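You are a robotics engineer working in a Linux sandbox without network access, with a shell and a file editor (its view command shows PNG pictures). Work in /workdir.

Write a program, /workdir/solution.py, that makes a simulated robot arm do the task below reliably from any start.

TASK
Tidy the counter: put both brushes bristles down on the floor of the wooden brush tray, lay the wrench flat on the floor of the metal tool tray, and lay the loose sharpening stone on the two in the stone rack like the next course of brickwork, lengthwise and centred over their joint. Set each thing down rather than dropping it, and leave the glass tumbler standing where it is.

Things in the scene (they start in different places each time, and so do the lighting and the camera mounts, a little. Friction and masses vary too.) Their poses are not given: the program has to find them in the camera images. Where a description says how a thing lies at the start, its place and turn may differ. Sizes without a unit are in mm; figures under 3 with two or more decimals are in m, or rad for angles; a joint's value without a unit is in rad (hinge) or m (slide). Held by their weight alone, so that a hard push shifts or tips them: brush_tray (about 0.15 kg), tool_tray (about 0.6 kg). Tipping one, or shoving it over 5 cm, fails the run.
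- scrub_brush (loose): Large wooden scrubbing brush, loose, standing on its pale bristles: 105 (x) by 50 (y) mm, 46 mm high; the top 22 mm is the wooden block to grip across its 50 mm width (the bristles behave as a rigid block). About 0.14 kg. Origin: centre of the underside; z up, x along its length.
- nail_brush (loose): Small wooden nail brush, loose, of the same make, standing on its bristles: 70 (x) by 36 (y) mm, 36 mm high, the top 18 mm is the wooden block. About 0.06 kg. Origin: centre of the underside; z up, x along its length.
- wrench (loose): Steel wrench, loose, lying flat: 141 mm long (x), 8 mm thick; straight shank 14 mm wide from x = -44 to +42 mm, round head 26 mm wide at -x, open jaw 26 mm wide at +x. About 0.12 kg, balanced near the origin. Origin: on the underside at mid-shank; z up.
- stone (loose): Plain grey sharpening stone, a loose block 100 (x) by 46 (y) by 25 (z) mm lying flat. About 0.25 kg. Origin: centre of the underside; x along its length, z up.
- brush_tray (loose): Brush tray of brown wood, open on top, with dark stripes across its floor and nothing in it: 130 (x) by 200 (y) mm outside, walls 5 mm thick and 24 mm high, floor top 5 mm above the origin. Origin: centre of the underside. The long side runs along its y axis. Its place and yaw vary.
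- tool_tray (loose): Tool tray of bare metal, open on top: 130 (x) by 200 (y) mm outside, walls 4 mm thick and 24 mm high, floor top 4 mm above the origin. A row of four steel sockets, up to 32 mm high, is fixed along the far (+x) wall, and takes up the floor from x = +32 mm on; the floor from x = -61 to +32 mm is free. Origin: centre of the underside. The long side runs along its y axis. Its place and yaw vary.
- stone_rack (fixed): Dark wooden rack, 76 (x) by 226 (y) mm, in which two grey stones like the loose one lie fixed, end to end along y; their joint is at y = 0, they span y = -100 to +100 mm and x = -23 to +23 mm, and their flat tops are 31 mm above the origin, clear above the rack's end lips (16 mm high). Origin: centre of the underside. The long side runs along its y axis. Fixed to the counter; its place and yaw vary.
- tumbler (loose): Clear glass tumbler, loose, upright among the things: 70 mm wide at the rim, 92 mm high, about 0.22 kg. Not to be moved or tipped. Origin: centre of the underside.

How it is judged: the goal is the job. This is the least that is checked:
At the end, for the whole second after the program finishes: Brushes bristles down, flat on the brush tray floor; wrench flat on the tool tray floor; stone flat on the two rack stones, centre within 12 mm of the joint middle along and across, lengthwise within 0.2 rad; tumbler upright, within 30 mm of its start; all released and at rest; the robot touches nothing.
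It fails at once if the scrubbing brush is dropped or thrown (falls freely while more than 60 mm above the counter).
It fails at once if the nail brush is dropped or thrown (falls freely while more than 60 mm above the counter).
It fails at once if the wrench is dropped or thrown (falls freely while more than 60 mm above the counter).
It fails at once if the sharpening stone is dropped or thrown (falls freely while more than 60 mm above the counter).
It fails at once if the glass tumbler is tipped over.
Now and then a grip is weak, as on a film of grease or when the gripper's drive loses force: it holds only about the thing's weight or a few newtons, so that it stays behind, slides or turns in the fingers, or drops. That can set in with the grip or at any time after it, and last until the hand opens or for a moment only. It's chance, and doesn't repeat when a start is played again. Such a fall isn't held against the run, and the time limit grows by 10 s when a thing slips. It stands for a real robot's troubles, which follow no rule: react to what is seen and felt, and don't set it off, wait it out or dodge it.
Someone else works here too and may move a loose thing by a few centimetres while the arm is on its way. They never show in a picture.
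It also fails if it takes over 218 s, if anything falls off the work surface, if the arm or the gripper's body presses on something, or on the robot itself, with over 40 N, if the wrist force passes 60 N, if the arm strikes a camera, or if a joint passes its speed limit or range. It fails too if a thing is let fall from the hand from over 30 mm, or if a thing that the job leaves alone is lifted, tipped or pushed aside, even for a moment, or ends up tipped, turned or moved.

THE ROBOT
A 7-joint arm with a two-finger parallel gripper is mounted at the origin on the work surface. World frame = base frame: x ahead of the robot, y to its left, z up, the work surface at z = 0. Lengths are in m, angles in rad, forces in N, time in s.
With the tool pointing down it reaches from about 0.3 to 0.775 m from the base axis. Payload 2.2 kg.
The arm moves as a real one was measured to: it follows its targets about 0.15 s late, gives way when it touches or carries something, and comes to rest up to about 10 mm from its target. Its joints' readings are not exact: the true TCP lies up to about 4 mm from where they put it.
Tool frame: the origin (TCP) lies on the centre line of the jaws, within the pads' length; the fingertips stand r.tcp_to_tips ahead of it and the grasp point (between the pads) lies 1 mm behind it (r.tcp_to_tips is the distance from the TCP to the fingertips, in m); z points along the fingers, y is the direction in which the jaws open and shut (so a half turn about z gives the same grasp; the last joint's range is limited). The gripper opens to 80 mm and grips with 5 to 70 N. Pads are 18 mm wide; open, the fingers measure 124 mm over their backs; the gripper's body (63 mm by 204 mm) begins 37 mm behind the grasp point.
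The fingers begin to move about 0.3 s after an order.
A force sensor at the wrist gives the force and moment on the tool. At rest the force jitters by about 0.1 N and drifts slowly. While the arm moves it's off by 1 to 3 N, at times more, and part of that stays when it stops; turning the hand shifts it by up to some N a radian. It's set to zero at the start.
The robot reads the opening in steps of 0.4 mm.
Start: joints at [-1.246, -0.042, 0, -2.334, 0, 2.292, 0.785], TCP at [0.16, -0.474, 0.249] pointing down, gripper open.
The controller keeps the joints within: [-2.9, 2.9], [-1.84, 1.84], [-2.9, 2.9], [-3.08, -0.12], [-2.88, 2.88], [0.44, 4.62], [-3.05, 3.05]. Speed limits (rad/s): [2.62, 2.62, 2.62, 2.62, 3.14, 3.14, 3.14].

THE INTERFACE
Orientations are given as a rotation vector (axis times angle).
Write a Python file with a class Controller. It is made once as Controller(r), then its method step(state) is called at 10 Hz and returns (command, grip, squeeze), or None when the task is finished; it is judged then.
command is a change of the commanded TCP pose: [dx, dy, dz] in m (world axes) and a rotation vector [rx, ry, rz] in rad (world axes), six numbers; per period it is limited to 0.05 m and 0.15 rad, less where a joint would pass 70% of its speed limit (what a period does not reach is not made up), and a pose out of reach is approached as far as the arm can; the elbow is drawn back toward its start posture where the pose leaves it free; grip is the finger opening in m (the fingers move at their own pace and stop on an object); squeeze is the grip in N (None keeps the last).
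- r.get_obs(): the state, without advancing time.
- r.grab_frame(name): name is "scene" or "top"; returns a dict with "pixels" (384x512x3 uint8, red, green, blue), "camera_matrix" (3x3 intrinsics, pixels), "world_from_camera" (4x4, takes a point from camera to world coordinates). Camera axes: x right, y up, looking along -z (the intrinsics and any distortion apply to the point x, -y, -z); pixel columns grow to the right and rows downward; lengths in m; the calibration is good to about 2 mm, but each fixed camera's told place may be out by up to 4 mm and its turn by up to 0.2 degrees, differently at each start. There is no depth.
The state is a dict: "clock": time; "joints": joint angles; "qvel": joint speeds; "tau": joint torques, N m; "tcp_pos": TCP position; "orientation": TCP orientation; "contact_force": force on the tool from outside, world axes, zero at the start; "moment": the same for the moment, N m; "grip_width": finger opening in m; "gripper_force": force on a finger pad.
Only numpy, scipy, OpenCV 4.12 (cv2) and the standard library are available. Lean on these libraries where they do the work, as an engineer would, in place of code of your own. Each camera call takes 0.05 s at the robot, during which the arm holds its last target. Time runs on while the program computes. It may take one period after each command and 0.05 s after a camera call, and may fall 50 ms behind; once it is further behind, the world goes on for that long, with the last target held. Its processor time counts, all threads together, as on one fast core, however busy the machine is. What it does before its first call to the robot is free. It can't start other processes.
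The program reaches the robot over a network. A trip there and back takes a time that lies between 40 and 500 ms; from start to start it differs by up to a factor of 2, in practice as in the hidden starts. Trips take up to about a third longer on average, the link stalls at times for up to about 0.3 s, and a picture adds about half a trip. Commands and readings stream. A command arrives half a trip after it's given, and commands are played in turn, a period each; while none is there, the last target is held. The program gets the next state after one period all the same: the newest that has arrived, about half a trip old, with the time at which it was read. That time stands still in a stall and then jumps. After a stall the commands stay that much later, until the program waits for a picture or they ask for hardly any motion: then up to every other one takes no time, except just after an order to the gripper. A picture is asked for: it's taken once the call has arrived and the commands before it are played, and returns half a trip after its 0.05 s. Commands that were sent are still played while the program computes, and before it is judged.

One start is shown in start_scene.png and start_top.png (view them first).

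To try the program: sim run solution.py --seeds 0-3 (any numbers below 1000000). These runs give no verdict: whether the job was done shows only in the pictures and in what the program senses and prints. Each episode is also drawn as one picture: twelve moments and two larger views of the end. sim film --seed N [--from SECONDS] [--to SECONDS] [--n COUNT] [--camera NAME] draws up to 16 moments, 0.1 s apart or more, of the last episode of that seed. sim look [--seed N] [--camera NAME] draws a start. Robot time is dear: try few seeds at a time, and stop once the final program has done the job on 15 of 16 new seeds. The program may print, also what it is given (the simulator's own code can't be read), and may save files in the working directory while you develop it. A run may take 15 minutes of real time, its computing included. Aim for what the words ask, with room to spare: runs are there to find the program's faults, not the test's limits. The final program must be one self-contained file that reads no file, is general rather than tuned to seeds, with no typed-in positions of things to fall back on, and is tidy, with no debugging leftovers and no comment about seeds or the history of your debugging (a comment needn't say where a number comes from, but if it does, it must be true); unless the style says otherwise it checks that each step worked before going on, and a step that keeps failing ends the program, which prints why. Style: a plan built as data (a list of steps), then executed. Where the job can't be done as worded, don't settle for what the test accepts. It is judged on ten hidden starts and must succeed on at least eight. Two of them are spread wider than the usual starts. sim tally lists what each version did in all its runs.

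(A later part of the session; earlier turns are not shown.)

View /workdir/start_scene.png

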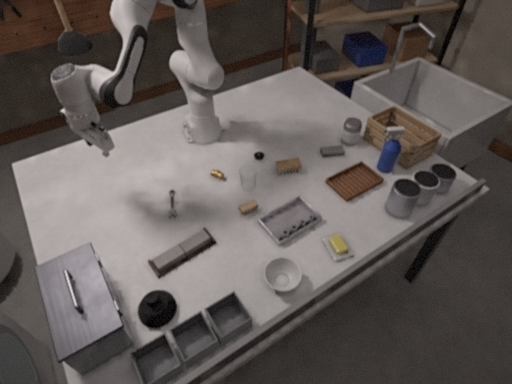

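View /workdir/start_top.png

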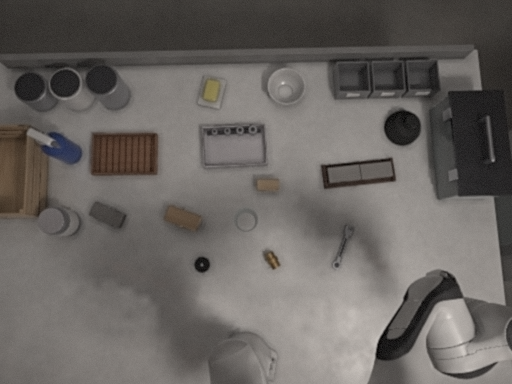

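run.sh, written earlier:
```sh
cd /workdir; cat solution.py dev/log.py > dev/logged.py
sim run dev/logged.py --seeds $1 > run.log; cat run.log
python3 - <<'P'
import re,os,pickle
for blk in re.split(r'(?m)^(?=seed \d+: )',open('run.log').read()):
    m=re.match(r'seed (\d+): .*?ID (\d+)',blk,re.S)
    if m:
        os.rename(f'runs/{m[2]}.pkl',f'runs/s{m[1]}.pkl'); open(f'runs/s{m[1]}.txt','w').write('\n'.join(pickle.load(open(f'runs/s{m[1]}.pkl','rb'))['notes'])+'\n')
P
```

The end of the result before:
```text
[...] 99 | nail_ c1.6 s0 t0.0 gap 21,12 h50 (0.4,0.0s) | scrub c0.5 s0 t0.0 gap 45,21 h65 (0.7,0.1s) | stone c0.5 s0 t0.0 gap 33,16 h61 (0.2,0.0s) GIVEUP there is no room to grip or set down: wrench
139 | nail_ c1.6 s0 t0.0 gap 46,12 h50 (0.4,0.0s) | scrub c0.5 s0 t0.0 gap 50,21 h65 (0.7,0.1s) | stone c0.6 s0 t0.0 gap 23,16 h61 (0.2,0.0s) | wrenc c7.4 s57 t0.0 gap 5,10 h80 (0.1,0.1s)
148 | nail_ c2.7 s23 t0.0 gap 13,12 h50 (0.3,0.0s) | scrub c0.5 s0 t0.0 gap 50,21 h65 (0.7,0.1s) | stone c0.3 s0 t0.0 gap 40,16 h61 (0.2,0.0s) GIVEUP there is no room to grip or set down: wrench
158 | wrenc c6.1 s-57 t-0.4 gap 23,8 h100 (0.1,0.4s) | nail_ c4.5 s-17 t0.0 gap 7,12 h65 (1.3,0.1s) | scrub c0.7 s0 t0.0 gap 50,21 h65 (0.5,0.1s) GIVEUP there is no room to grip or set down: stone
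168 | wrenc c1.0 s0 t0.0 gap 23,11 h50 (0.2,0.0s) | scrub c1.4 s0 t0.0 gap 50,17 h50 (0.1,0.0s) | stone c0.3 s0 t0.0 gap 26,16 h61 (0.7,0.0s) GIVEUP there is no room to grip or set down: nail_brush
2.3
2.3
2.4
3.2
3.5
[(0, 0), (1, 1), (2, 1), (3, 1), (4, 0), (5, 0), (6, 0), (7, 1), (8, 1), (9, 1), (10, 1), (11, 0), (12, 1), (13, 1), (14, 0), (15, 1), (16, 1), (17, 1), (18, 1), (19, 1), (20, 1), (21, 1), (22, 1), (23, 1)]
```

```bash
cd /workdir; sed 's#cat solution.py dev/log.py#cat solution.py dev/log.py dev/bad.py#' dev/run.sh > dev/runbad.sh; bash dev/runbad.sh 0,2 | grep -v ' ID '; for s in 0 2; do echo == $s; grep -E 'Grasp|shift|dz|moved|lost|False|recover|!!' runs/s$s.txt | sed 's/np.float64//g' | cut -c1-200; done; python3 - <<'E'
import pickle,glob,cv2
from solution import *
cv2.imwrite('e.png',np.hstack([cv2.imread(sorted(glob.glob(f'pics/film_*_{s}.png'))[-1])[675:,:600] for s in (0,2)]))
np.set_printoptions(precision=0,suppress=True,linewidth=200)
D=pickle.load(open('synth.pkl','rb'))
for i,n in [(99,'wrench'),(148,'wrench'),(158,'stone'),(168,'nail_brush')]:
    T={k:Thing(k,*v) for k,v in D[i].items()};t=T[n];ob=[v for k,v in T.items() if k!=n and k not in JOBS]
    g=grasp_options(t,ob);se=T[JOBS[n]]
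    print(i,n,t.pos*1e3,round(t.yaw,1),{o.name:t.to_local(o.pos)[:2]*1e3 for o in ob if o.plan_distance(t.pos)<.16},[(round(c,1),x.offset,x.tilt) for c,x in g[:4]],'SEAT',{o.name:se.to_local(o.pos)[:2]*1e3 for o in ob if 0<o.plan_distance(se.pos)<.16})
E
```

View /workdir/e.png

```text
seed 0: ran (154.64 s, 9.37 s of it while the program computed)
  peaks (forces smoothed over 0.04 s; joint_speed as a share of its limit): {'wrist_N': 21.13, 'joint_speed': 0.35}
  printed:
    BAD ['stone', 'nail_brush']
    [ 31.8 s] wrench set down
    [ 47.4 s] nail_brush: the hand ran into something
    [ 73.4 s] nail_brush: it came to rest too high
    [ 98.6 s] scrub_brush set down
    [124.1 s] stone: it does not lie as it should
    [147.5 s] stone set down
    [152.4 s] done: everything is in its place
seed 2: ran (175.25 s, 11.78 s of it while the program computed)
  peaks (forces smoothed over 0.04 s; joint_speed as a share of its limit): {'wrist_N': 14.21, 'joint_speed': 0.36}; upsets: ['scrub_brush was moved 19 mm at 92.7 s']
  printed:
    BAD ['scrub_brush', 'wrench']
    [ 36.4 s] wrench: it does not lie as it should
    [ 68.5 s] wrench set down
    [ 90.4 s] nail_brush set down
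    [ 93.8 s] scrub_brush: moved meanwhile: scrub_brush
    [110.3 s] scrub_brush: the hand ran into something
    [135.7 s] scrub_brush: the hand ran into something
    [167.5 s] stone set down
    [172.7 s] done: everything is in its place
seed 0 drawn, picture: /workdir/pics/film_35_0.png
seed 2 drawn, picture: /workdir/pics/film_35_2.png
2 run
== 0
   Grasp(offset=0, height=(0.008), tilt=0, width=0.014, opening=0.044, half_turns=-1) cost 1.0 goal [509.6 393.5   4. ]
   dz 2.8
!! wrench set down
   Grasp(offset=0, height=(0.03), tilt=0, width=0.036, opening=0.066, half_turns=1) cost 1.6 goal [ 620.2 -275.2    5. ]
!! nail_brush: the hand ran into something
   dz 21.0
56.7 recover nail_brush True score 0.87 d [-20.6   5.4  10. ] dyaw 3.11
   shift [0. 0. 0.] stone-in-rack [-219.    96.8    0. ] 1.02
   Grasp(offset=0, height=(0.03), tilt=0, width=0.036, opening=0.066, half_turns=0) cost 1.5 goal [ 620.6 -275.2    5. ]
   dz 9.5
!! nail_brush: it came to rest too high
78.5 recover nail_brush True score 0.99 d [7.1 3.3 0. ] dyaw 0.00
   shift [0. 0. 0.] stone-in-rack [-219.    96.8    0. ] 1.02
   Grasp(offset=0, height=(0.036), tilt=0, width=0.05, opening=0.08, half_turns=0) cost 0.5 goal [ 617.7 -362.     5. ]
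   dz 3.0
!! scrub_brush set down
   shift [ 0.3 -0.   0. ] stone-in-rack [-219.    96.8    0. ] 1.02
   Grasp(offset=0, height=(0.016), tilt=0, width=0.046, opening=0.076, half_turns=0) cost 0.5 goal [617.6 121.2  31. ]
   dz 2.1
!! stone: it does not lie as it should
   shift [1.1 0.1 0. ] stone-in-rack [ 7.5 15.3 31. ] 0.02
   Grasp(offset=0, height=(0.016), tilt=0, width=0.046, opening=0.076, half_turns=0) cost 0.5 goal [618.8 121.3  31. ]
   dz -0.4
!! stone set down
   shift [2.  0.1 0. ] stone-in-rack [-4.1 -1.5 31. ] 0.03
!! done: everything is in its place
== 2
   Grasp(offset=0, height=(0.008), tilt=0, width=0.014, opening=0.044, half_turns=0) cost 1.0 goal [588.4 359.2   4. ]
   dz 6.8
!! wrench: it does not lie as it should
   shift [0. 0. 0.] stone-in-rack [-141.7 -106.5    0. ] -0.08
   Grasp(offset=-0.015, height=(0.008), tilt=0, width=0.014, opening=0.044, half_turns=0) cost 2.5 goal [591.4 364.2   4. ]
   dz 2.6
!! wrench set down
   Grasp(offset=-0.009, height=(0.03), tilt=0, width=0.036, opening=0.066, half_turns=0) cost 1.7 goal [ 625.5 -239.9    5. ]
   dz 6.1
!! nail_brush set down
93.8 confirm_scene scrub_brush moved share 0.93 ncc 0.54->0.91 d [17. -9.  0.] dyaw -0.03
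!! scrub_brush: moved meanwhile: scrub_brush
   Grasp(offset=0.012, height=(0.036), tilt=0, width=0.05, opening=0.08, half_turns=0) cost 0.6 goal [ 634.4 -326.4    5. ]
!! scrub_brush: the hand ran into something
   dz 20.7
120.2 recover scrub_brush True score 0.97 d [ 0.4 17.2 20. ] dyaw 0.04
   shift [ 0.3 -3.   0. ] stone-in-rack [-141.7 -106.8    0. ] -0.08
   Grasp(offset=0, height=(0.036), tilt=0, width=0.05, opening=0.08, half_turns=0) cost 0.3 goal [ 634.9 -330.     5. ]
!! scrub_brush: the hand ran into something
   dz 19.9
145.8 recover scrub_brush True score 0.98 d [ 5.  -7.5  0. ] dyaw 3.12
   shift [0. 0. 0.] stone-in-rack [-141.7 -106.9    0. ] -0.08
   Grasp(offset=0, height=(0.016), tilt=0, width=0.046, opening=0.076, half_turns=-1) cost 0.3 goal [653.5   5.1  31. ]
   dz 1.3
!! stone set down
   shift [-3.6 -0.3  0. ] stone-in-rack [ 5.1 -2.5 31. ] 0.02
!! done: everything is in its place
99 wrench [403. 150.   0.] 0.8 {'plug': array([-114.,   78.]), 'tumbler': array([  -1., -119.])} [(3.5, 0.057, 0.6), (np.float64(4.0), 0.057, 0.4), (np.float64(5.3), -0.057, -0.4), (6.0, 0.057, 0.8)] SEAT {'bottle': array([ 69., 171.])}
148 wrench [389. 334.   0.] 1.6 {'tool_tray': array([ -43., -204.]), 'jar': array([201., -10.]), 'tumbler': array([ 3., 96.])} [(3.5, -0.057, -0.6), (np.float64(4.3), -0.057, -0.4), (6.0, -0.057, -0.8), (np.float64(6.6), 0.057, 0.4)] SEAT {'bottle': array([ 60., 195.]), 'soap': array([176., -75.])}
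158 stone [470. 412.   0.] -2.1 {'tool_tray': array([ 35., 259.]), 'bottle': array([-126.,   37.]), 'jar': array([ -29., -113.])} [(2.4, 0.038, 0.6), (np.float64(2.5), 0.032, 0.6), (np.float64(2.9), 0.038, 0.4), (np.float64(4.2), 0.024, 0.6)] SEAT {'tool_tray': array([149., 189.])}
168 nail_brush [393. -84.   0.] -3.0 {'plug': array([  62., -133.]), 'fitting': array([112.,  -3.]), 'tumbler': array([-22., 132.])} [(np.float64(2.6), 0.023, 0.6), (np.float64(3.2), 0.017, 0.6), (np.float64(3.7), 0.023, 0.4), (np.float64(5.3), 0.009, 0.8)] SEAT {'cup': array([  -7., -198.])}
```

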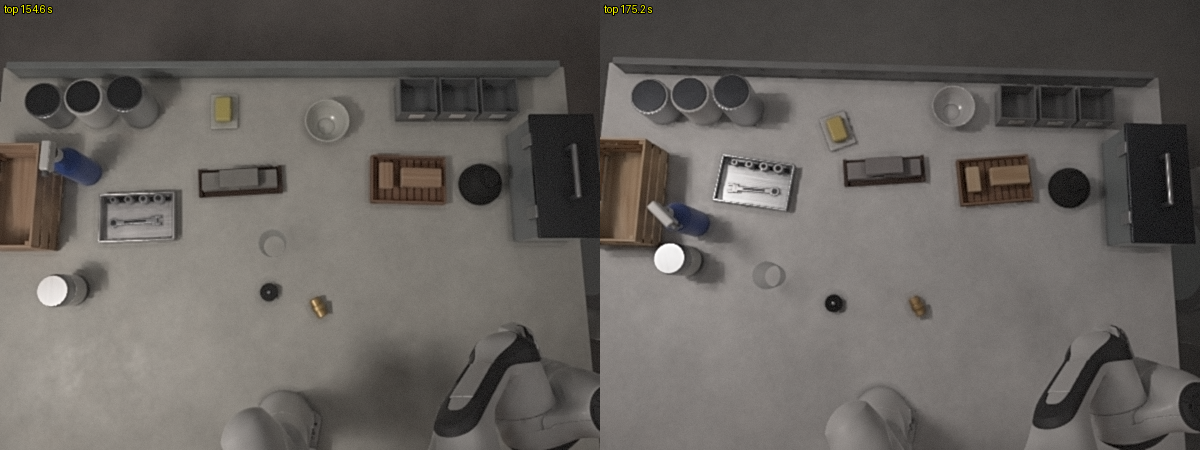

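```bash
cd /workdir; export OMP_NUM_THREADS=1; python3 dev/crops.py 2 brush_tray 115 150 z.png; python3 - <<'E'
import pickle,solution as S
from solution import *
np.set_printoptions(precision=2,suppress=True,linewidth=200)
D=pickle.load(open('synth.pkl','rb'))
r0=S.reachable
for i,n in [(158,'stone'),(168,'nail_brush')]:
    sc=Scene();sc.things={k:Thing(k,*v) for k,v in D[i].items() if k==n or k not in JOBS}
    f0=S.feasible
    def spy(o):
        if o and isinstance(o[0][1],Push):
            for c,p in o: print(round(c,1),round(p.cost,1),sc[n].to_local(p.goal.pos),p.start, r0(p.start,sc.others(n)),r0(p.end,sc.others(n)))
        return f0(o)
    S.feasible=spy
    print(i,plan_push(sc,n,np.array([.5,0,.14,0,0])).cost); S.feasible=f0
E
```

View /workdir/z.png

```text
inf inf [ 0.04 -0.    0.  ] [ 0.51  0.48  0.02 -0.58  0.  ] False True
inf inf [0.06 0.   0.  ] [ 0.51  0.48  0.02 -0.58  0.  ] False True
inf inf [0.08 0.   0.  ] [ 0.51  0.48  0.02 -0.58  0.  ] False True
inf inf [ 0.1 -0.   0. ] [ 0.51  0.48  0.02 -0.58  0.  ] False True
inf inf [-0.    0.04  0.  ] [0.43 0.44 0.02 0.99 0.  ] True True
inf inf [-0.    0.06  0.  ] [0.43 0.44 0.02 0.99 0.  ] True True
inf inf [0.   0.08 0.  ] [0.43 0.44 0.02 0.99 0.  ] True True
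inf inf [0.  0.1 0. ] [0.43 0.44 0.02 0.99 0.  ] True True
inf inf [-0.04  0.    0.  ] [ 0.43  0.34  0.02 -0.58  0.  ] True True
inf inf [-0.06 -0.    0.  ] [ 0.43  0.34  0.02 -0.58  0.  ] True True
inf inf [-0.08 -0.    0.  ] [ 0.43  0.34  0.02 -0.58  0.  ] True True
inf inf [-0.   -0.04  0.  ] [0.51 0.38 0.02 0.99 0.  ] True True
inf inf [-0.   -0.06  0.  ] [0.51 0.38 0.02 0.99 0.  ] True True
inf inf [-0.   -0.08  0.  ] [0.51 0.38 0.02 0.99 0.  ] True True
inf inf [-0.  -0.1  0. ] [0.51 0.38 0.02 0.99 0.  ] True True
158 inf
inf inf [0.04 0.   0.  ] [ 0.46 -0.08  0.02 -1.48  0.  ] True True
inf inf [0.06 0.   0.  ] [ 0.46 -0.08  0.02 -1.48  0.  ] True True
inf inf [-0.    0.04  0.  ] [ 0.39 -0.04  0.02  0.09  0.  ] True True
inf inf [0.   0.06 0.  ] [ 0.39 -0.04  0.02  0.09  0.  ] True True
inf inf [-0.    0.08  0.  ] [ 0.39 -0.04  0.02  0.09  0.  ] True True
inf inf [0.  0.1 0. ] [ 0.39 -0.04  0.02  0.09  0.  ] True True
inf inf [-0.04  0.    0.  ] [ 0.33 -0.09  0.02 -1.48  0.  ] True True
inf inf [-0.06  0.    0.  ] [ 0.33 -0.09  0.02 -1.48  0.  ] True True
inf inf [-0.08  0.    0.  ] [ 0.33 -0.09  0.02 -1.48  0.  ] True True
inf inf [-0.1  0.   0. ] [ 0.33 -0.09  0.02 -1.48  0.  ] True True
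inf inf [ 0.   -0.04  0.  ] [ 0.4  -0.13  0.02  0.09  0.  ] True True
inf inf [-0.   -0.06  0.  ] [ 0.4  -0.13  0.02  0.09  0.  ] True True
inf inf [ 0.   -0.08  0.  ] [ 0.4  -0.13  0.02  0.09  0.  ] True True
inf inf [-0.  -0.1  0. ] [ 0.4  -0.13  0.02  0.09  0.  ] True True
168 inf
```

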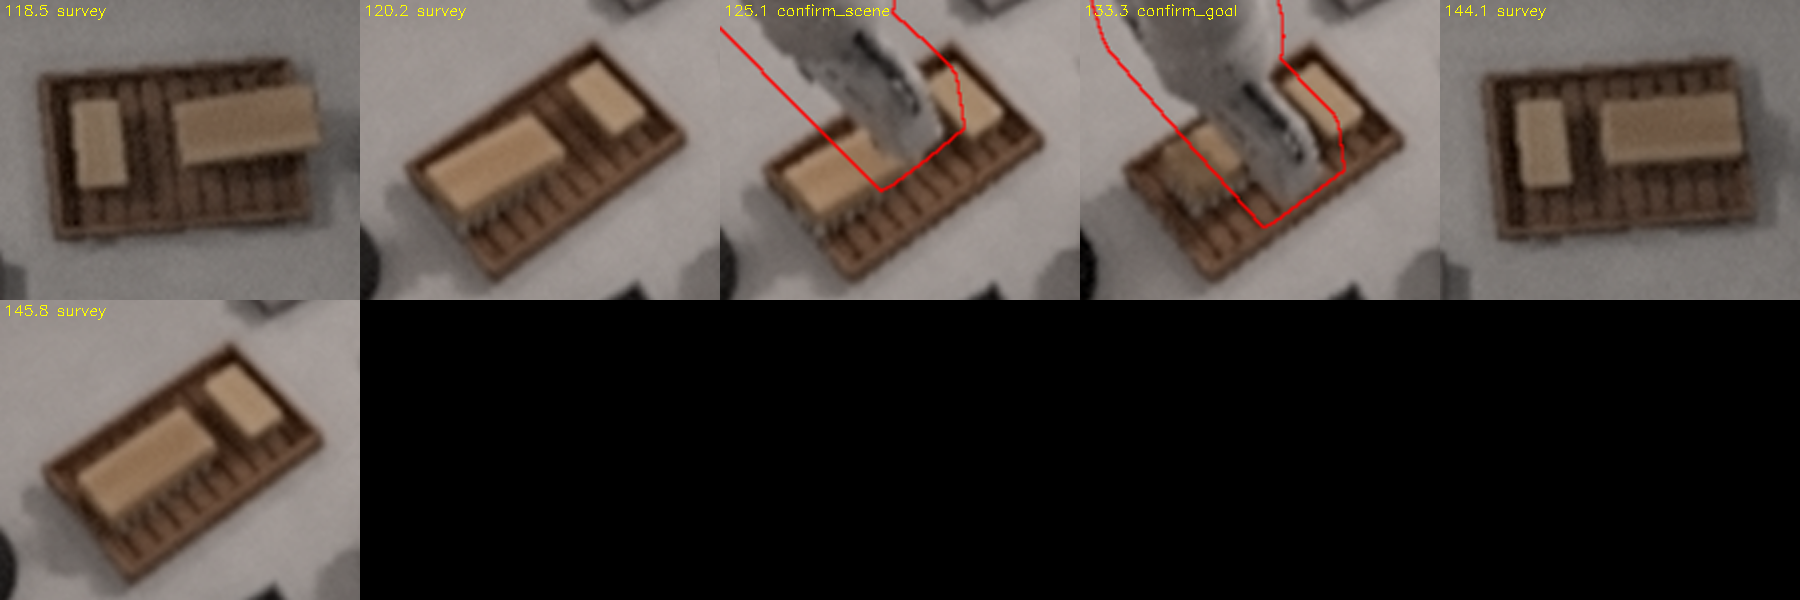

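```bash
cd /workdir; export OMP_NUM_THREADS=1 OPENBLAS_NUM_THREADS=1; PYTHONPATH=dev python3 - <<'E'
from ed import *
rep('''        behind = thing.pos - (thing.kind.size[quarter % 2] / 2 + 0.016) * forward + up(0.017)
        yaw = hand[3] + wrap_half(heading + np.pi / 2 - hand[3])  # the hand's long side lies along the stroke
''','''        finger = 0.009 if quarter % 2 else 0.016  # from the TCP to the side or the back of a finger
        behind = thing.pos - (thing.kind.size[quarter % 2] / 2 + finger) * forward + up(0.017)
        yaw = hand[3] + wrap_half(thing.yaw + np.pi / 2 - hand[3])  # the hand's long side lies along the thing
''')
rep('''        heading = thing.yaw + quarter * np.pi / 2
        forward = rot_z(heading)[:, 0]''','''        forward = rot_z(thing.yaw + quarter * np.pi / 2)[:, 0]''')
rep('with the back of a finger, then','with the closed fingers, then')
rep('''        best = min(best, (cost, goal), key=cost_of)''','''        best = min(best, (cost, goal), key=cost_of)''')
save()
E
python3 dev/t3.py synth.pkl > synth.log; grep -c GIVEUP synth.log; grep -c PUSH synth.log
cat > dev/sum.sh <<'E'
cd /workdir
for s in "$@"; do echo "== $s $(grep -oE 'offset=[-0-9.]+|tilt=[-0-9.]+' runs/s$s.txt | tr '\n' ' ' | sed 's/offset=0 tilt=0 /- /g') dz $(grep -oE 'dz .*' runs/s$s.txt | cut -c4- | tr '\n' ' ') $(grep stone-in runs/s$s.txt | tail -1)"; grep -E ' (moved|lost|hidden|False) |recover' runs/s$s.txt; done
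python3 - "$@" <<'P'
import sys,glob,cv2,numpy as np
im=[cv2.resize(cv2.imread(max(glob.glob(f'pics/film_*_{s}.png'),key=lambda f:int(f.split('_')[1])))[675+70:675+340,50:550],None,fx=1.8,fy=1.8,interpolation=cv2.INTER_CUBIC) for s in sys.argv[1:]]
if len(im)%2: im.append(im[0]*0)
cv2.imwrite('e.png',np.vstack([np.hstack(im[i:i+2]) for i in range(0,len(im),2)]))
P
E
bash dev/run.sh 100-103 | grep -v -e ' ID ' -e 'set down$' -e printed -e drawn; bash dev/sum.sh 100 101 102 103
```

View /workdir/e.png

```text
3
33
seed 100: ran (111.62 s, 10.04 s of it while the program computed)
  peaks (forces smoothed over 0.04 s; joint_speed as a share of its limit): {'wrist_N': 9.56, 'joint_speed': 0.49}
    [ 45.4 s] nail_brush: the grip is weak or empty, gripping again
    [ 69.2 s] scrub_brush: the grip is weak or empty, gripping again
    [109.5 s] done: everything is in its place
seed 101: ran (109.97 s, 9.95 s of it while the program computed)
  peaks (forces smoothed over 0.04 s; joint_speed as a share of its limit): {'wrist_N': 10.31, 'joint_speed': 0.41}
    [ 88.4 s] stone: the grip is weak or empty, gripping again
    [107.8 s] done: everything is in its place
seed 102: ran (119.06 s, 10.96 s of it while the program computed)
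  peaks (forces smoothed over 0.04 s; joint_speed as a share of its limit): {'wrist_N': 13.08, 'joint_speed': 0.37}; upsets: ['scrub_brush was moved 26 mm at 24.9 s']
    [ 39.8 s] nail_brush: moved meanwhile: scrub_brush
    [116.9 s] done: everything is in its place
seed 103: ran (130.97 s, 10.72 s of it while the program computed)
  peaks (forces smoothed over 0.04 s; joint_speed as a share of its limit): {'wrist_N': 15.21, 'joint_speed': 0.34}; upsets: ['scrub_brush was moved 18 mm at 43.1 s']
    [ 66.9 s] scrub_brush: moved meanwhile: scrub_brush
    [ 76.0 s] scrub_brush: the grip is weak or empty, gripping again
    [128.4 s] done: everything is in its place
4 run
== 100 offset=0.03 tilt=0.4 - - -  dz 2.7 1.5 2.3 2.8     shift [1.6 0.1 0. ] stone-in-rack [-1.6  0.8 31. ] 0.02
== 101 offset=0.015 tilt=0 - - -  dz 2.2 1.7 2.0 2.1     shift [-1.3 -0.1  0. ] stone-in-rack [ 2.2  0.8 31. ] -0.01
== 102 - - - -  dz 2.9 1.8 1.3 1.9     shift [-0.7  0.   0. ] stone-in-rack [ 0.6  0.  31. ] 0.02
39.8 confirm_scene scrub_brush moved share 1.00 ncc 0.16->0.81 d [-22.   6.   0.] dyaw 0.03
!! nail_brush: moved meanwhile: scrub_brush
== 103 - offset=0.023 tilt=0.2 - -  dz 2.8 2.3 2.0 1.1     shift [ 0.2 -0.   0. ] stone-in-rack [-1.4 -2.8 31. ] -0.00
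66.9 confirm_scene scrub_brush moved share 1.00 ncc 0.42->0.79 d [ -6. -17.   0.] dyaw 0.06
!! scrub_brush: moved meanwhile: scrub_brush
```

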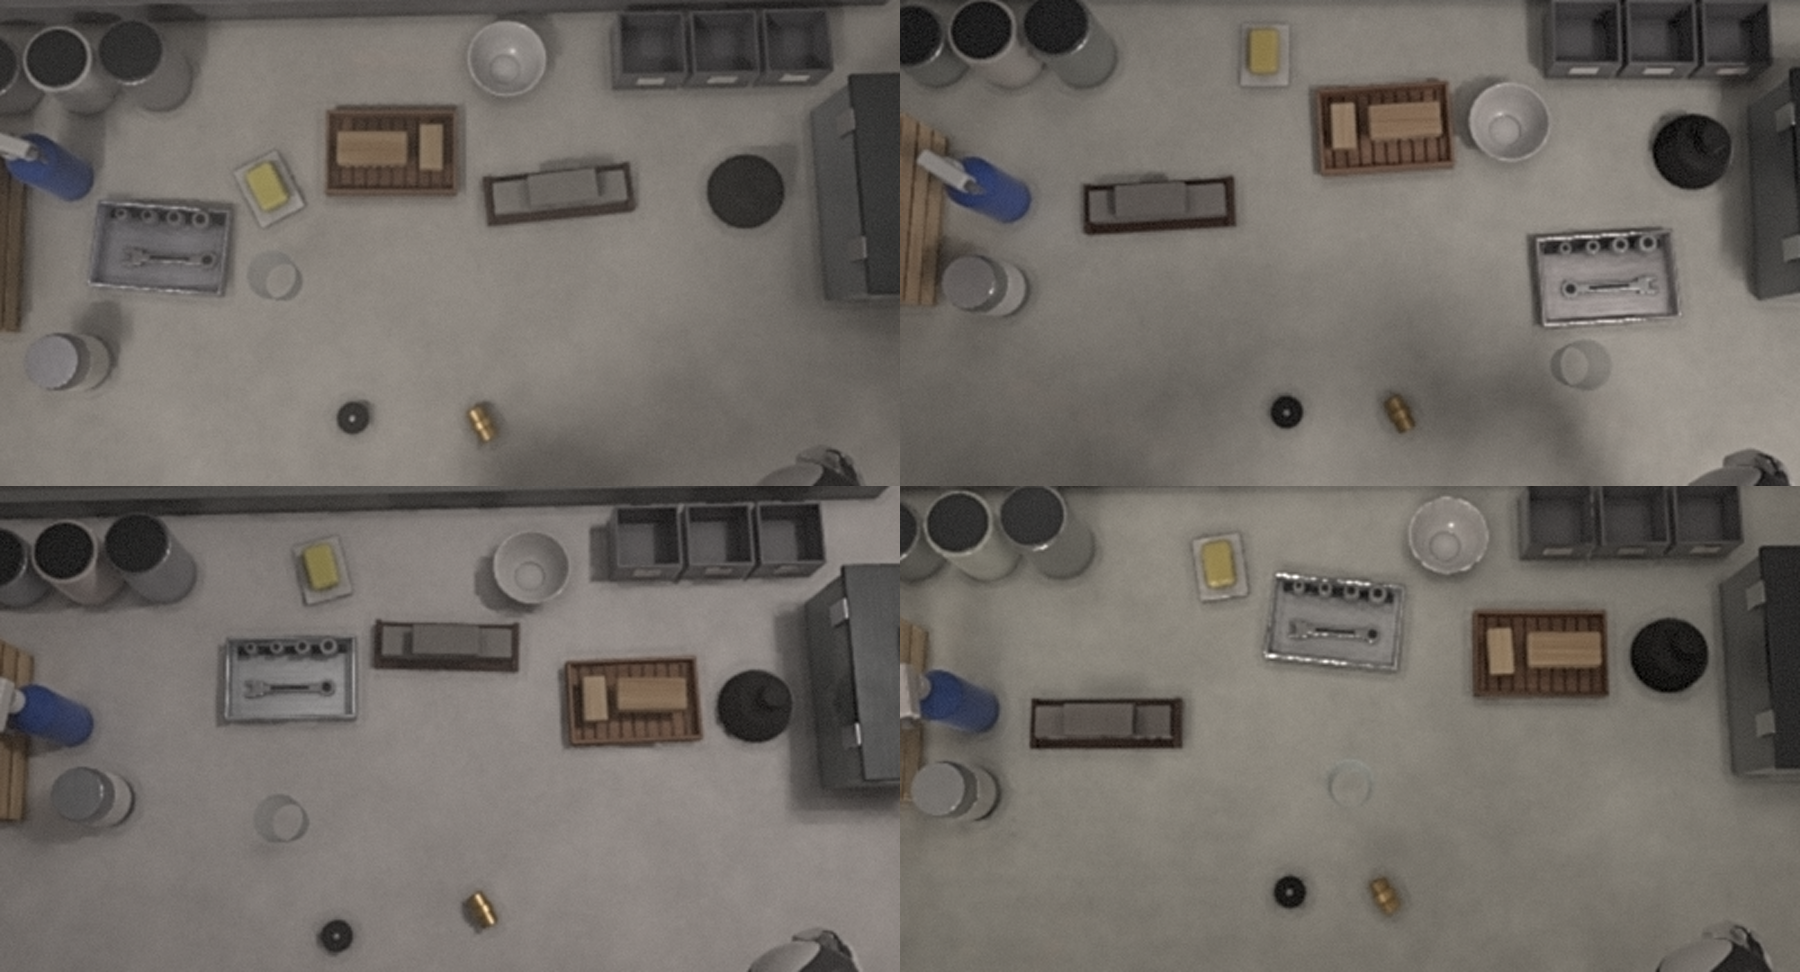

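```bash
cd /workdir; python3 - <<'E'
import pickle
for s,t in ((100,45.4),(100,69.2),(101,88.4),(103,76.0)):
    print(s,[(round(l[1]['grip_width']*1e3),round(l[1]['gripper_force'])) for l in pickle.load(open(f'runs/s{s}.pkl','rb'))['log'] if t-.9<l[1]['clock']<t+.7])
E
sed -n '/^class Scene/,$p' solution.py; awk 'length>120{print FILENAME": "FNR}' solution.py; wc -l solution.py
```

```text
100 [(66, 0), (66, 0), (59, 0), (51, 0), (40, 0), (36, 50), (36, 50), (36, 3), (36, 2), (36, 2), (36, 2), (36, 2), (36, 2), (36, 2), (36, 2), (36, 2)]
100 [(78, 0), (68, 0), (58, 0), (52, 0), (50, 50), (50, 26), (50, 21), (50, 21), (50, 21), (50, 21), (50, 21), (50, 21), (50, 21), (50, 21), (50, 21), (51, 0)]
101 [(76, 0), (73, 0), (63, 0), (53, 0), (46, 50), (46, 50), (46, 14), (46, 9), (46, 9), (46, 9), (46, 9), (46, 9), (46, 9), (46, 9), (46, 9), (46, 9)]
103 [(78, 0), (71, 0), (60, 0), (54, 1), (50, 50), (50, 37), (50, 12), (50, 12), (50, 12), (50, 12), (50, 12), (50, 12), (50, 12), (50, 12), (50, 12), (50, 12)]
class Scene:
    """What is known of the things on the counter. `views` are always the top and the scene camera's."""

    def __init__(self):
        self.things = {}
        self.first_views = []
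        self.portraits = {}  # how each loose thing looked to the scene camera when last surveyed
        self.eye_shifts = np.zeros((2, 3))

    def __getitem__(self, name):
        return self.things[name]

    def others(self, *names):
        return [thing for name, thing in self.things.items() if name not in names]

    def imagine(self, thing):
        """A scene like this one, with the thing in a new place."""
        scene = Scene()
        scene.things = {**self.things, thing.name: thing}
        return scene

    def discover(self, views):
        """Finds everything from scratch, bringing the cameras into agreement on the way."""
        def rate(kind, places, yaw):
            return score(views[:1], kind, places, yaw, coarse=True)

        self.things, self.first_views = {}, views
        for name, kind in KINDS.items():
            yaws = yaw_grid(kind, 0, np.pi if name in SEAT_HEIGHT else kind.period)
            fits = search(views, name, self.free_places(name, self.others()), yaws, rate, 5 if kind.period else 10)
            if name in JOBS:
                fits = [fit for fit in fits if overlap(fit, [t for t in self.others() if t.name in ESSENTIAL]) < 0.008]
            if fits and fits[0].score > kind.least:
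                self.things[name] = fits[0]
            if name == LANDMARKS[-1]:
                self.align_cameras()

    @staticmethod
    def free_places(name, avoid):
        places = lattice(np.arange(0.12, 0.88, 0.007), np.arange(-0.6, 0.6, 0.007), [0])
        radius = np.linalg.norm(places, axis=1)
        places = places[(radius > 0.22) & (radius < (0.8 if name in ESSENTIAL else 1.0))]
        for other in avoid:
            places = places[other.plan_distance(places) > 0.4 * min(KINDS[name].size[:2])]
        return places

    def shift_cameras(self, shifts):
        self.eye_shifts += shifts
        for view, shift in zip(self.first_views, shifts):
            view.eye += shift

    def align_cameras(self):
        """Shifts the cameras so that they agree on the landmarks, trusting the top camera a little more."""
        top, side = self.first_views
        gaps = [refine([side], self[name]).pos - refine([top], self[name]).pos
                for name in LANDMARKS if name in self.things]
        if gaps:
            self.shift_cameras(np.outer([0.4, -0.6], np.mean(gaps, axis=0)))
            self.things = {name: refine(self.first_views, thing) for name, thing in self.things.items()}

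    def align_with_arm(self, released):
        """Shifts cameras and things so that things are seen where the jaws, which centred them, let them go."""
        axes, misses = [], []
        for felt in released:
            jaw_axis = rot_z(felt.yaw)[:, 1]
            miss = (felt.pos - self[felt.name].pos) @ jaw_axis
            if abs(miss) < 0.013 and abs(wrap_half(felt.yaw - self[felt.name].yaw)) < 0.1:
                axes.append(jaw_axis)
                misses.append(miss)
        if axes:
            shift = np.linalg.lstsq(np.vstack([axes, 0.5 * np.eye(3)]), [*misses, 0, 0, 0], rcond=None)[0]
            self.shift_cameras(np.array([shift, shift]))
            self.things = {name: replace(thing, pos=thing.pos + shift) for name, thing in self.things.items()}

    def take_portraits(self, views):
        self.portraits = {name: views[1].sample(name, self[name].pos[None], self[name].yaw)[0][0]
                          for name in (*JOBS, *TRAYS)}

    def track(self, view, name):
        """Follows a thing by its portrait, with the arm in the picture. Returns "seen", "moved", "hidden" or "lost"."""
        old, portrait = self[name], self.portraits[name]

        def best(thing, reach, count, turns):
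            places, yaws = square(thing.pos, reach, count), thing.yaw + np.array(turns)
            scores = np.array([view.likeness(portrait, name, places, yaw) for yaw in yaws])
            i, j = np.unravel_index(scores.argmax(), scores.shape)
            return Thing(name, places[j], yaws[i], scores[i, j])

        if view.sample(name, old.pos[None], old.yaw)[1].mean() < 0.5:
            return "hidden"
        here = best(old, 0.004, 5, [0])
        if here.score > 0.85:
            return "seen"
        new = best(old, 0.065, 27, np.linspace(-0.45, 0.45, 7))
        new = best(best(new, 0.004, 5, np.linspace(-0.09, 0.09, 7)), 0.001, 3, [0])
        if new.score > max(0.55, here.score + 0.12):
            self.things[name] = new
            return "moved"
        return "seen" if here.score > 0.3 else "lost"

    def newcomers(self, views, name, places, yaws, tries):
        """Fits of the thing, best first, leaving out look-alikes that were there from the start."""
        def rate(kind, places, yaw):
            now, then = (score(pair[:1], kind, places, yaw, coarse=True) for pair in (views, self.first_views))
            return now - 0.5 * np.maximum(then, 0)

        return [fit for fit in search(views, name, places, yaws, rate, tries)
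                if fit.score > max(fit.kind.least, refine(self.first_views, fit, 0.002).score + 0.1)]

    def refit(self, views, name):
        """Fits a thing's model again near its last known place. Returns whether it was found there."""
        old = self[name]
        new = refine(views, old, 0.005)
        fits = self.newcomers(views, name, square(old.pos, 0.07, 21), yaw_grid(old.kind, old.yaw, 1.6), 3)
        if fits and fits[0].score > new.score + 0.04:
            new = fits[0]
        if new.score < 0.85 * old.kind.least:
            return False
        self.things[name] = new
        return True

    def recover(self, views, name):
        """Looks all over the counter for a thing that has fallen. Returns whether it was found."""
        kind, eye = KINDS[name], views[0].eye
        places = self.free_places(name, self.others(name, *SEAT_HEIGHT))
        for seat, height in SEAT_HEIGHT.items():
            places[self[seat].plan_distance(places) < 0, 2] = height
        fits = self.newcomers(views, name, places, yaw_grid(kind, 0, kind.period), 8)
        for fit in fits[:2]:
            within = [tray for tray in TRAYS if floor_margin(fit, self[tray]) > 0]
            if overlap(fit, self.others(name, *within)) > 0.002:
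                for rise in (0.01, 0.02, 0.03):  # it seems to be propped on something
                    along_ray = rise * (eye - fit.pos) / (eye - fit.pos)[2]
                    fits.append(refine(views, replace(fit, pos=fit.pos + along_ray), 0.004))
        last = refine(views, self[name], 0.005)
        if last.score > kind.least:  # back where it started, it is no newcomer
            fits.append(last)
        if fits:
            self.things[name] = max(fits, key=lambda fit: fit.score)
        return bool(fits)

    def in_place(self, name):
        thing, seat = self[name], self[JOBS[name]]
        if abs(thing.pos[2] - SEAT_HEIGHT[seat.name]) > 0.002:
            return False
        if name == "stone":
            return (np.abs(seat.to_local(thing.pos)[:2]).max() < STONE_TOLERANCE
                    and abs(wrap_half(thing.yaw - seat.yaw - np.pi / 2)) < 0.1)
        neighbours = [self[other] for other in JOBS if other != name]
        return floor_margin(thing, seat) > -0.002 and overlap(thing, neighbours) < 0.005


# ---------------------------------------------------------------- the arm
# A hand pose is (x, y, z, yaw, tilt): the tool points down, turned by yaw and leaning by tilt about the jaw axis.

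JOINT_LIMITS = np.array([[-2.9, 2.9], [-1.84, 1.84], [-2.9, 2.9], [-3.08, -0.12],
                         [-2.88, 2.88], [0.44, 4.62], [-3.05, 3.05]])
START_JOINTS = np.array([-1.246, -0.042, 0, -2.334, 0, 2.292, 0.785])
# Modified Denavit-Hartenberg parameters (a, d, alpha in quarter turns) of the seven joints and the tool.
LINKS = [(0, 0.333, 0), (0, 0, -1), (0, 0.316, 1), (0.0825, 0, 1), (-0.0825, 0.384, -1), (0, 0, 1),
         (0.088, 0, 1), (0, 0.2112, 0)]
TIP = 0.008  # from the TCP to the fingertips
MAX_OPENING = 0.08


def link_frames(joints):
    frames, frame = [], np.eye(4)
    for (a, d, quarter_turns), angle in zip(LINKS, [*joints, -np.pi / 4]):
        c, s = np.cos(angle), np.sin(angle)
        ca, sa = np.cos(quarter_turns * np.pi / 2), np.sin(quarter_turns * np.pi / 2)
        frame = frame @ [[c, -s, 0, a], [s * ca, c * ca, -sa, -d * sa], [s * sa, c * sa, ca, d * ca], [0, 0, 0, 1]]
        frames.append(frame)
    return np.array(frames)


def link_capsules(joints):
    """(end, end, radius) of rods that enclose the arm from its base to the flange."""
    frames = link_frames(joints)
    at, axis = frames[:, :3, 3], frames[:, :3, 2]
    return [(np.zeros(3), at[1], 0.11), (at[1], at[2], 0.085), (at[3] - 0.05 * axis[3], at[3] + 0.05 * axis[3], 0.08),
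            (at[3], at[4], 0.075), (at[5] - 0.03 * axis[5], at[5] + 0.08 * axis[5], 0.058), (at[5], at[6], 0.058),
            (at[6] - 0.04 * axis[6], at[6] + 0.08 * axis[6], 0.052)]


def hand_rotation(pose):
    c, s = np.cos(pose[4]), np.sin(pose[4])
    return rot_z(pose[3]) @ np.array([[c, 0, -s], [0, -1, 0], [-s, 0, -c]])


def rotation_between(a, b):
    return Rotation.from_matrix(b @ a.T).as_rotvec()


def roll_joint(pose):
    """Roughly the last joint's angle at the pose."""
    return np.arctan2(pose[1], pose[0]) - pose[3] + np.pi / 4


def solve_joints(pose):
    """Joint angles for the pose with the elbow near its start posture, or None if out of comfortable reach."""
    joints = np.r_[np.arctan2(pose[1], pose[0]), 0.3, 0, -2.2, 0, 2.5, roll_joint(pose)]
    for k in range(14):
        frames = link_frames(joints)
        tool, axes = frames[-1], frames[:7, :3, 2]
        error = np.r_[pose[:3] - tool[:3, 3], rotation_between(tool[:3, :3], hand_rotation(pose))]
        jacobian = np.vstack([np.cross(axes, tool[:3, 3] - frames[:7, :3, 3]).T, axes.T])
        pull = (START_JOINTS - joints) * (0.25 if k < 10 else 0)
        joints = joints + np.clip(pull + np.linalg.pinv(jacobian, 1e-3) @ (error - jacobian @ pull), -0.3, 0.3)
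    margin = np.minimum(joints - JOINT_LIMITS[:, 0], JOINT_LIMITS[:, 1] - joints).min()
    return joints if np.abs(error).max() < 1e-3 and margin > 0.1 else None


@lru_cache(maxsize=64)
def hand_shells(opening):
    """Points on the two fingers, the gripper's body and the wrist, in the tool frame."""
    fingers = [np.array([[x, k * (opening / 2 + y), TIP - rise]
                         for rise, thickness in ((0, 0.010), (0.015, 0.016), (0.03, 0.022), (0.045, 0.022))
                         for x in (-0.009, 0.009) for y in (0, thickness)]) for k in (-1, 1)]
    body = lattice(np.linspace(-0.0315, 0.0315, 3), np.linspace(-0.102, 0.102, 11), [-0.038, -0.06, -0.082, -0.105])
    wrist = np.vstack([ring(0.048, z)[::4, :3] for z in (-0.11, -0.14, -0.17)])
    return [*fingers, body, wrist]


def hand_points(pose, opening):
    return pose[:3] + np.vstack(hand_shells(opening)) @ hand_rotation(pose).T


def hide_robot(view, state):
    for a, b, radius in link_capsules(state["joints"]):
        width = 2 * radius * view.focal / min(((np.array([a, b]) - view.eye) @ view.matrix[2]))
        cv2.line(view.visible, *np.int32(view.project(np.array([a, b]))).tolist(), 0, int(width))
    turn = Rotation.from_rotvec(state["orientation"]).as_matrix()
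    padding = square(np.zeros(3), 0.005, 2)
    for shell in hand_shells(state["grip_width"]):
        view.hide(((state["tcp_pos"] + shell @ turn.T)[:, None] + padding).reshape(-1, 3))


# ---------------------------------------------------------------- planning


class StepFailed(Exception):
    """A check failed; the job goes on after a fresh look."""


class PlanOutdated(Exception):
    """Something was moved; the job goes on with a fresh plan."""


class GiveUp(Exception):
    """The job cannot be finished."""


Step = namedtuple("Step", "action args", defaults=[()])

# For each thing: the TCP's height over its underside, and the (offset along it, width there) of each grip.
GRIPS = {
    "scrub_brush": (0.036, [(s, 0.050) for s in (0, 0.012, 0.024, 0.033, 0.040)]),
    "nail_brush": (0.030, [(s, 0.036) for s in (0, 0.009, 0.017, 0.023)]),
    "stone": (0.016, [(s, 0.046) for s in (0, 0.012, 0.024, 0.032, 0.038)]),
    "wrench": (TIP, [(0, 0.014), (0.015, 0.014), (0.030, 0.014), (0.057, 0.026)]),
}
TILTS = (0, 0.2, -0.2, 0.4, -0.4, 0.6, -0.6, 0.8, -0.8)
GOOD_CLEARANCE = 0.020
LEAST_CLEARANCE = 0.005
HOVER_HEIGHT = 0.14
EASY_COST = 4.5       # a transfer cheaper than this is made without weighing a push
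PUSH_COST = 2.5       # what a push costs on top of its tightness and the transfer after it
BEARABLE_COST = 7     # above this, other things are tried first in case that makes room


def narrowest(name):
    return min(width for _, width in GRIPS[name][1])


@dataclass(frozen=True)
class Grasp:
    offset: float   # along the thing's x axis
    height: float
    tilt: float     # towards the thing's +x
    width: float
    opening: float
    half_turns: int = 0

    def hand(self, thing):
        """The hand pose that holds the thing."""
        pos = thing.to_world(np.array([self.offset, 0, self.height]))
        return np.r_[pos, thing.yaw + self.half_turns * np.pi, -self.tilt if self.half_turns % 2 else self.tilt]

    def for_release(self):
        """The same grasp with no more opening than it takes to let go."""
        return replace(self, opening=min(self.opening, self.width + 0.022))

    def held(self, name, hand):
        """Where the thing is with the hand at the given pose."""
        yaw = hand[3] - self.half_turns * np.pi
        return Thing(name, hand[:3] - rot_z(yaw) @ [self.offset, 0, self.height], yaw)


def clearances(points, obstacles):
    """Distance of the points from each obstacle nearby; those that may be touched count as a little further."""
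    middle = points.mean(axis=0)
    spread = np.linalg.norm((points - middle)[:, :2], axis=1).max()
    return [thing.distance(points).min() + (0.008 if thing.name in TOUCHABLE else 0)
            for thing in obstacles if thing.plan_distance(middle) < spread + 0.05]


def tightness(gap):
    return np.inf if gap < LEAST_CLEARANCE else (max(0, GOOD_CLEARANCE - gap) / 0.008) ** 2


def cost_of(option):
< truncated lines 316-655 >
...      yield self.command(self.aim)
            if check:
                check()
        if (np.abs(self.error()) > np.repeat([tolerance + 0.006, 0.1], 3)).any():
            raise StepFailed("the arm does not reach its target")

    def touch_down(self, lowest):
        """Creeps down until something pushes back or the TCP is at `lowest`, then eases off. True if it touched."""
        forces = deque([self.lift_force] * 14, 14)
        touched = False
        while not touched and self.state["tcp_pos"][2] > lowest and self.error()[2] > -0.025:
            yield self.command(at_height(self.aim, self.aim[2] - CREEP_SPEED * PERIOD))
            forces.append(self.lift_force)
            touched = min(forces[-1], forces[-2]) - np.median(list(forces)[:6]) > 3.5
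        yield self.command(at_height(self.aim, self.state["tcp_pos"][2] - 0.002), trim=False)
        return touched


class Controller:
    def __init__(self, robot):
        self.robot = robot
        self.scene = Scene()
        self.arm = None
        self.lookout = None
        self.held = None       # (name, transfer) while something is in the hand
        self.strayed = set()   # things whose place is unknown since a failed step
        self.released = []     # things as the jaws let them go, since the last survey
        self.program = self.run()

    def step(self, state):
        if self.arm is None:
            self.arm = Arm(state)
            self.lookout = self.arm.aim.copy()
        self.arm.state = state
        return next(self.program, None)

    def report(self, message):
        print(f"[{self.arm.state['clock']:5.1f} s] {message}")

    # ---- the plan

    def run(self):
        failures = Counter()
        plan, subject = [Step("discover")], "first look"
        try:
            while plan:
                try:
                    for step in plan:
                        yield from getattr(self, step.action)(*step.args)
                    subject, plan = self.next_plan(plan[-1].action in ("survey", "discover"))
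                except (PlanOutdated, StepFailed) as problem:
                    self.report(f"{subject}: {problem}")
                    failures[subject] += 1
                    if failures[subject] >= MAX_FAILURES:
                        raise GiveUp(f"{subject} failed {MAX_FAILURES} times, last because {problem}")
                    if isinstance(problem, PlanOutdated):
                        subject, plan = self.next_plan(surveyed=True)
                    else:
                        plan = [Step("let_go"), Step("survey")] if self.scene.things else [Step("discover")]
            self.report("done: everything is in its place")
        except GiveUp as reason:
            self.report(f"giving up: {reason}")
            with suppress(StepFailed):
                yield from self.let_go()
            yield from self.rise()
            yield from self.arm.wait(5)

    def next_plan(self, surveyed):
        """The subject and the steps of what is to be done next; no steps when all is done."""
        pending = [name for name in JOBS if not self.scene.in_place(name)]
        for name, other in (("nail_brush", "scrub_brush"), ("scrub_brush", "nail_brush")):
            if name in pending and other not in pending and not seat_options(self.scene, name):
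                pending.insert(0, other)  # it lies in the way
        if pending in ([], ["stone"]) and not surveyed:
            return "survey", [Step("survey")]
        if not pending:
            return None, []
        if self.arm.state["clock"] > LAST_START:
            raise GiveUp(f"there is no time left for: {', '.join(pending)}")
        return plan_next(self.scene, pending, self.arm.aim)

    # ---- looking

    def look(self, both=False):
        """Views with the robot masked out: from the scene camera or, averaging two from the top, from both."""
        yield from self.arm.wait(2, trim=True)
        views = []
        for camera, count, shift in zip(("top", "scene"), (2 * both, 1), self.scene.eye_shifts):
            if count:
                views.append(View([self.robot.grab_frame(camera) for _ in range(count)]))
                views[-1].eye += shift
        self.arm.caught_up(self.robot.get_obs())
        for view in views:
            hide_robot(view, self.arm.state)
        return views

    def discover(self):
        self.scene.discover((yield from self.look(both=True)))
        missing = ESSENTIAL - set(self.scene.things)
        if missing:
            self.scene.things = {}
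            raise StepFailed(f"cannot find {', '.join(sorted(missing))}")
        self.scene.take_portraits(self.scene.first_views)

    def survey(self):
        """Looks at every loose thing from where the arm hides nothing."""
        yield from self.travel(self.lookout)
        views = yield from self.look(both=True)
        for name in (*TRAYS, "tumbler"):
            self.scene.refit(views, name)
        for name in JOBS:
            if name in self.strayed or not self.scene.refit(views, name):
                if not self.scene.recover(views, name):
                    raise StepFailed(f"cannot find the {name}")
                self.strayed.discard(name)
        self.scene.take_portraits(views)
        self.scene.align_with_arm(self.released)
        self.released = []

    def confirm_scene(self, name):
        """Checks that the thing and its neighbours are still where the plan has them."""
        view, = yield from self.look()
        near = [other for other in JOBS if other == name
                or (gap_between(self.scene[other], self.scene[name]) < 0.22 and not self.scene.in_place(other))]
        results = {other: self.scene.track(view, other) for other in near}
        if results[name] == "lost":
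            raise StepFailed("it is no longer where it was")
        moved = [other for other, result in results.items() if result == "moved"]
        if moved:
            raise PlanOutdated(f"moved meanwhile: {', '.join(moved)}")

    def confirm_goal(self):
        """Checks that the tray is still where the plan has it, and follows it if not."""
        name, transfer = self.held
        if JOBS[name] not in TRAYS:
            return
        view, = yield from self.look()
        self.check_hold()
        view.hide(transfer.grasp.held(name, self.arm.pose).hull())
        if self.scene.track(view, JOBS[name]) == "moved":
            self.report(f"{name}: its tray was moved, aiming anew")
            _, goal = best_setting(transfer.grasp, self.arm.aim, seat_options(self.scene, name), self.scene.others(name))
            if goal is None:
                raise StepFailed("there is no room to set it down")
            self.held = name, transfer._replace(goal=goal)
            yield from self.carry()

    def confirm_placed(self, name):
        """A first check that the thing stayed where it was let go; the next survey measures it."""
        views = yield from self.look()
        thing = self.scene[name]
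        missing = visible_share(views, thing) > LEAST_VISIBLE and refine(views, thing).score < 0.6 * thing.kind.least
        if missing or not self.scene.in_place(name):
            raise StepFailed("it does not lie as it should")
        self.report(f"{name} set down")

    # ---- moving

    def set_opening(self, opening):
        self.arm.opening = opening
        yield from self.arm.wait(1)

    def rise(self):
        yield from self.arm.follow(at_height(self.arm.aim, max(self.arm.aim[2], HOVER_HEIGHT)), LIFT_SPEED)

    def travel(self, end):
        """Takes the empty hand to the pose, upright and over the top of everything."""
        yield from self.rise()
        if np.linalg.norm((end - self.arm.aim)[:2]) > 0.08 or abs(end[3] - self.arm.aim[3]) > 0.5:
            start, finish = (np.r_[pose[:4], 0] for pose in (self.arm.aim, end))
            path = plan_route(start, finish, (HOVER_HEIGHT, 0.19, 0.27), self.scene.others(),
                              lambda pose: hand_points(pose, MAX_OPENING))
            path[:, 2] = np.maximum(path[:, 2], np.linspace(start[2], end[2], len(path)))
            yield from self.arm.follow(path[0], LIFT_SPEED)
            yield from self.arm.follow(path, TRAVEL_SPEED)
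        yield from self.arm.follow(end, LIFT_SPEED)

    def force_guard(self):
        """A check that stops a descent when the hand runs into something."""
        free = self.arm.lift_force

        def check():
            if self.arm.lift_force - free > 7:
                raise StepFailed("the hand ran into something")
        return check

    def lower(self, pose):
        yield from self.arm.settle(0.01)
        yield from self.arm.follow(pose, LIFT_SPEED * 0.7, self.force_guard())

    def reach(self, pose):
        """Brings the open fingers down on either side of the thing."""
        guard = self.force_guard()
        yield from self.arm.settle(0.003, guard)
        yield from self.arm.follow(pose, REACH_SPEED, guard)
        yield from self.arm.settle(0.0017, guard)

    def reach_surface(self, pose):
        """Like reach, for a thin thing: the fingertips feel for the surface it lies on."""
        yield from self.reach(at_height(pose, pose[2] + 0.010))
        if not (yield from self.arm.touch_down(pose[2] - 0.035)):
            raise StepFailed("the fingertips found no surface")
        yield from self.arm.follow(at_height(self.arm.aim, self.arm.aim[2] + 0.0015), LIFT_SPEED, trim=False)

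    def push(self, push):
        """Slides a thing along the counter with the closed fingers, then backs off."""
        free = self.arm.state["contact_force"]

        def check():
            if np.linalg.norm(self.arm.state["contact_force"] - free) > 12:
                raise StepFailed("it does not slide freely")
        self.strayed.add(push.goal.name)
        yield from self.arm.follow(push.end, REACH_SPEED, check)
        yield from self.arm.settle(0.006, check)
        back = (push.start - push.end) / np.linalg.norm(push.start - push.end)
        yield from self.arm.follow(push.end + 0.018 * back, REACH_SPEED)
        self.scene.things[push.goal.name] = push.goal
        self.strayed.discard(push.goal.name)
        self.report(f"{push.goal.name} slid clear of its neighbours")

    def grip(self, name, transfer):
        """Closes the fingers, a second time if they feel weak, and checks what they closed on."""
        if not (yield from self.close_fingers()):
            self.report(f"{name}: the grip is weak or empty, gripping again")
            yield from self.open_fingers(transfer.grasp.opening)
            if not (yield from self.close_fingers()):
                raise StepFailed("the grip is weak or empty")
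        width = self.arm.state["grip_width"]
        if not narrowest(name) - 0.005 < width < KINDS[name].size[1] + 0.005:
            raise StepFailed(f"the fingers closed to {1000 * width:.0f} mm")
        self.held = name, transfer._replace(grasp=replace(transfer.grasp, width=width))

    def close_fingers(self):
        """Returns whether the fingers came to rest on something with their full force."""
        self.arm.opening = 0
        start, widths = self.arm.state["grip_width"], {}
        for _ in range(3 * FEEDBACK_DELAY):
            yield from self.arm.wait(1)
            widths[self.arm.state["clock"]] = self.arm.state["grip_width"]  # a stalled link repeats a reading
            latest = list(widths.values())[-5:]
            if latest[0] < start - 0.002 and np.ptp(latest) < 0.001:
                break
        return self.arm.state["gripper_force"] > 0.8 * SQUEEZE

    def check_hold(self):
        name, _ = self.held
        if self.arm.state["grip_width"] < 0.6 * narrowest(name):
            self.held = None
            self.strayed.add(name)
            raise StepFailed("it slipped out of the fingers")

    def carry(self):
        """Takes the held thing to above its goal, as low as the things on the way allow."""
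        name, transfer = self.held
        grasp, end = transfer.grasp, transfer.grasp.hand(transfer.goal)
        lowest = max(0.05, transfer.goal.pos[2] + 0.03)
        path = plan_route(self.arm.aim, end, lowest + grasp.height + np.array([0, 0.015, 0.03, 0.05, 0.08]),
                          self.scene.others(name),
                          lambda pose: np.vstack([hand_points(pose, grasp.width), grasp.held(name, pose).hull()]))
        yield from self.arm.follow(path[0], LIFT_SPEED * 0.7, self.check_hold, trim=False)
        yield from self.arm.follow(path, CARRY_SPEED, self.check_hold)

    def set_down(self):
        """Lowers the held thing until its seat bears it."""
        name, transfer = self.held
        end = transfer.grasp.hand(transfer.goal)
        yield from self.arm.settle(0.01, self.check_hold)
        guard = self.force_guard()

        def check():
            self.check_hold()
            guard()
        yield from self.arm.follow(at_height(end, end[2] + 0.025), LIFT_SPEED * 0.5, check)
        yield from self.arm.settle(0.004, check)
        yield from self.arm.follow(at_height(end, end[2] + 0.009), REACH_SPEED, check)
        yield from self.arm.settle(0.0017, check)
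        yield from self.arm.touch_down(end[2] - 0.008)  # in a weak grip it slides up before the touch is felt
        self.check_hold()

    def release(self):
        name, transfer = self.held
        felt = transfer.grasp.held(name, self.arm.pose)
        lying = replace(felt, pos=np.r_[felt.pos[:2], transfer.goal.pos[2]])
        self.scene.things[name] = lying
        self.held = None
        yield from self.open_fingers(transfer.grasp.for_release().opening)
        if felt.pos[2] - lying.pos[2] > 0.009:
            self.strayed.add(name)
            raise StepFailed("it came to rest too high")
        if name != "wrench":  # its tapered parts do not centre well in the jaws
            self.released = [thing for thing in self.released if thing.name != name] + [lying]

    def open_fingers(self, opening):
        self.arm.opening = opening
        for _ in range(3 * FEEDBACK_DELAY):
            yield from self.arm.wait(1)
            if self.arm.state["grip_width"] > opening - 0.005:
                return
        raise StepFailed("the fingers do not open")

    def let_go(self):
        """After a failed step: puts down whatever is held, and frees the fingers."""
        arm = self.arm
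        yield arm.command(at_height(arm.aim, max(arm.aim[2], arm.pose[2])), trim=False)
        if self.held:
            name = self.held[0]
            yield from arm.follow(at_height(arm.aim, arm.aim[2] + 0.008), REACH_SPEED, trim=False)
            yield from arm.wait(FEEDBACK_DELAY)
            yield from arm.touch_down(self.held[1].grasp.height - 0.008)
            self.strayed.add(name)
            with suppress(StepFailed):
                yield from self.release()
        elif arm.opening == 0:
            yield from self.open_fingers(min(arm.state["grip_width"] + 0.025, MAX_OPENING))
solution.py: 884
solution.py: 1225
1397 solution.py
```

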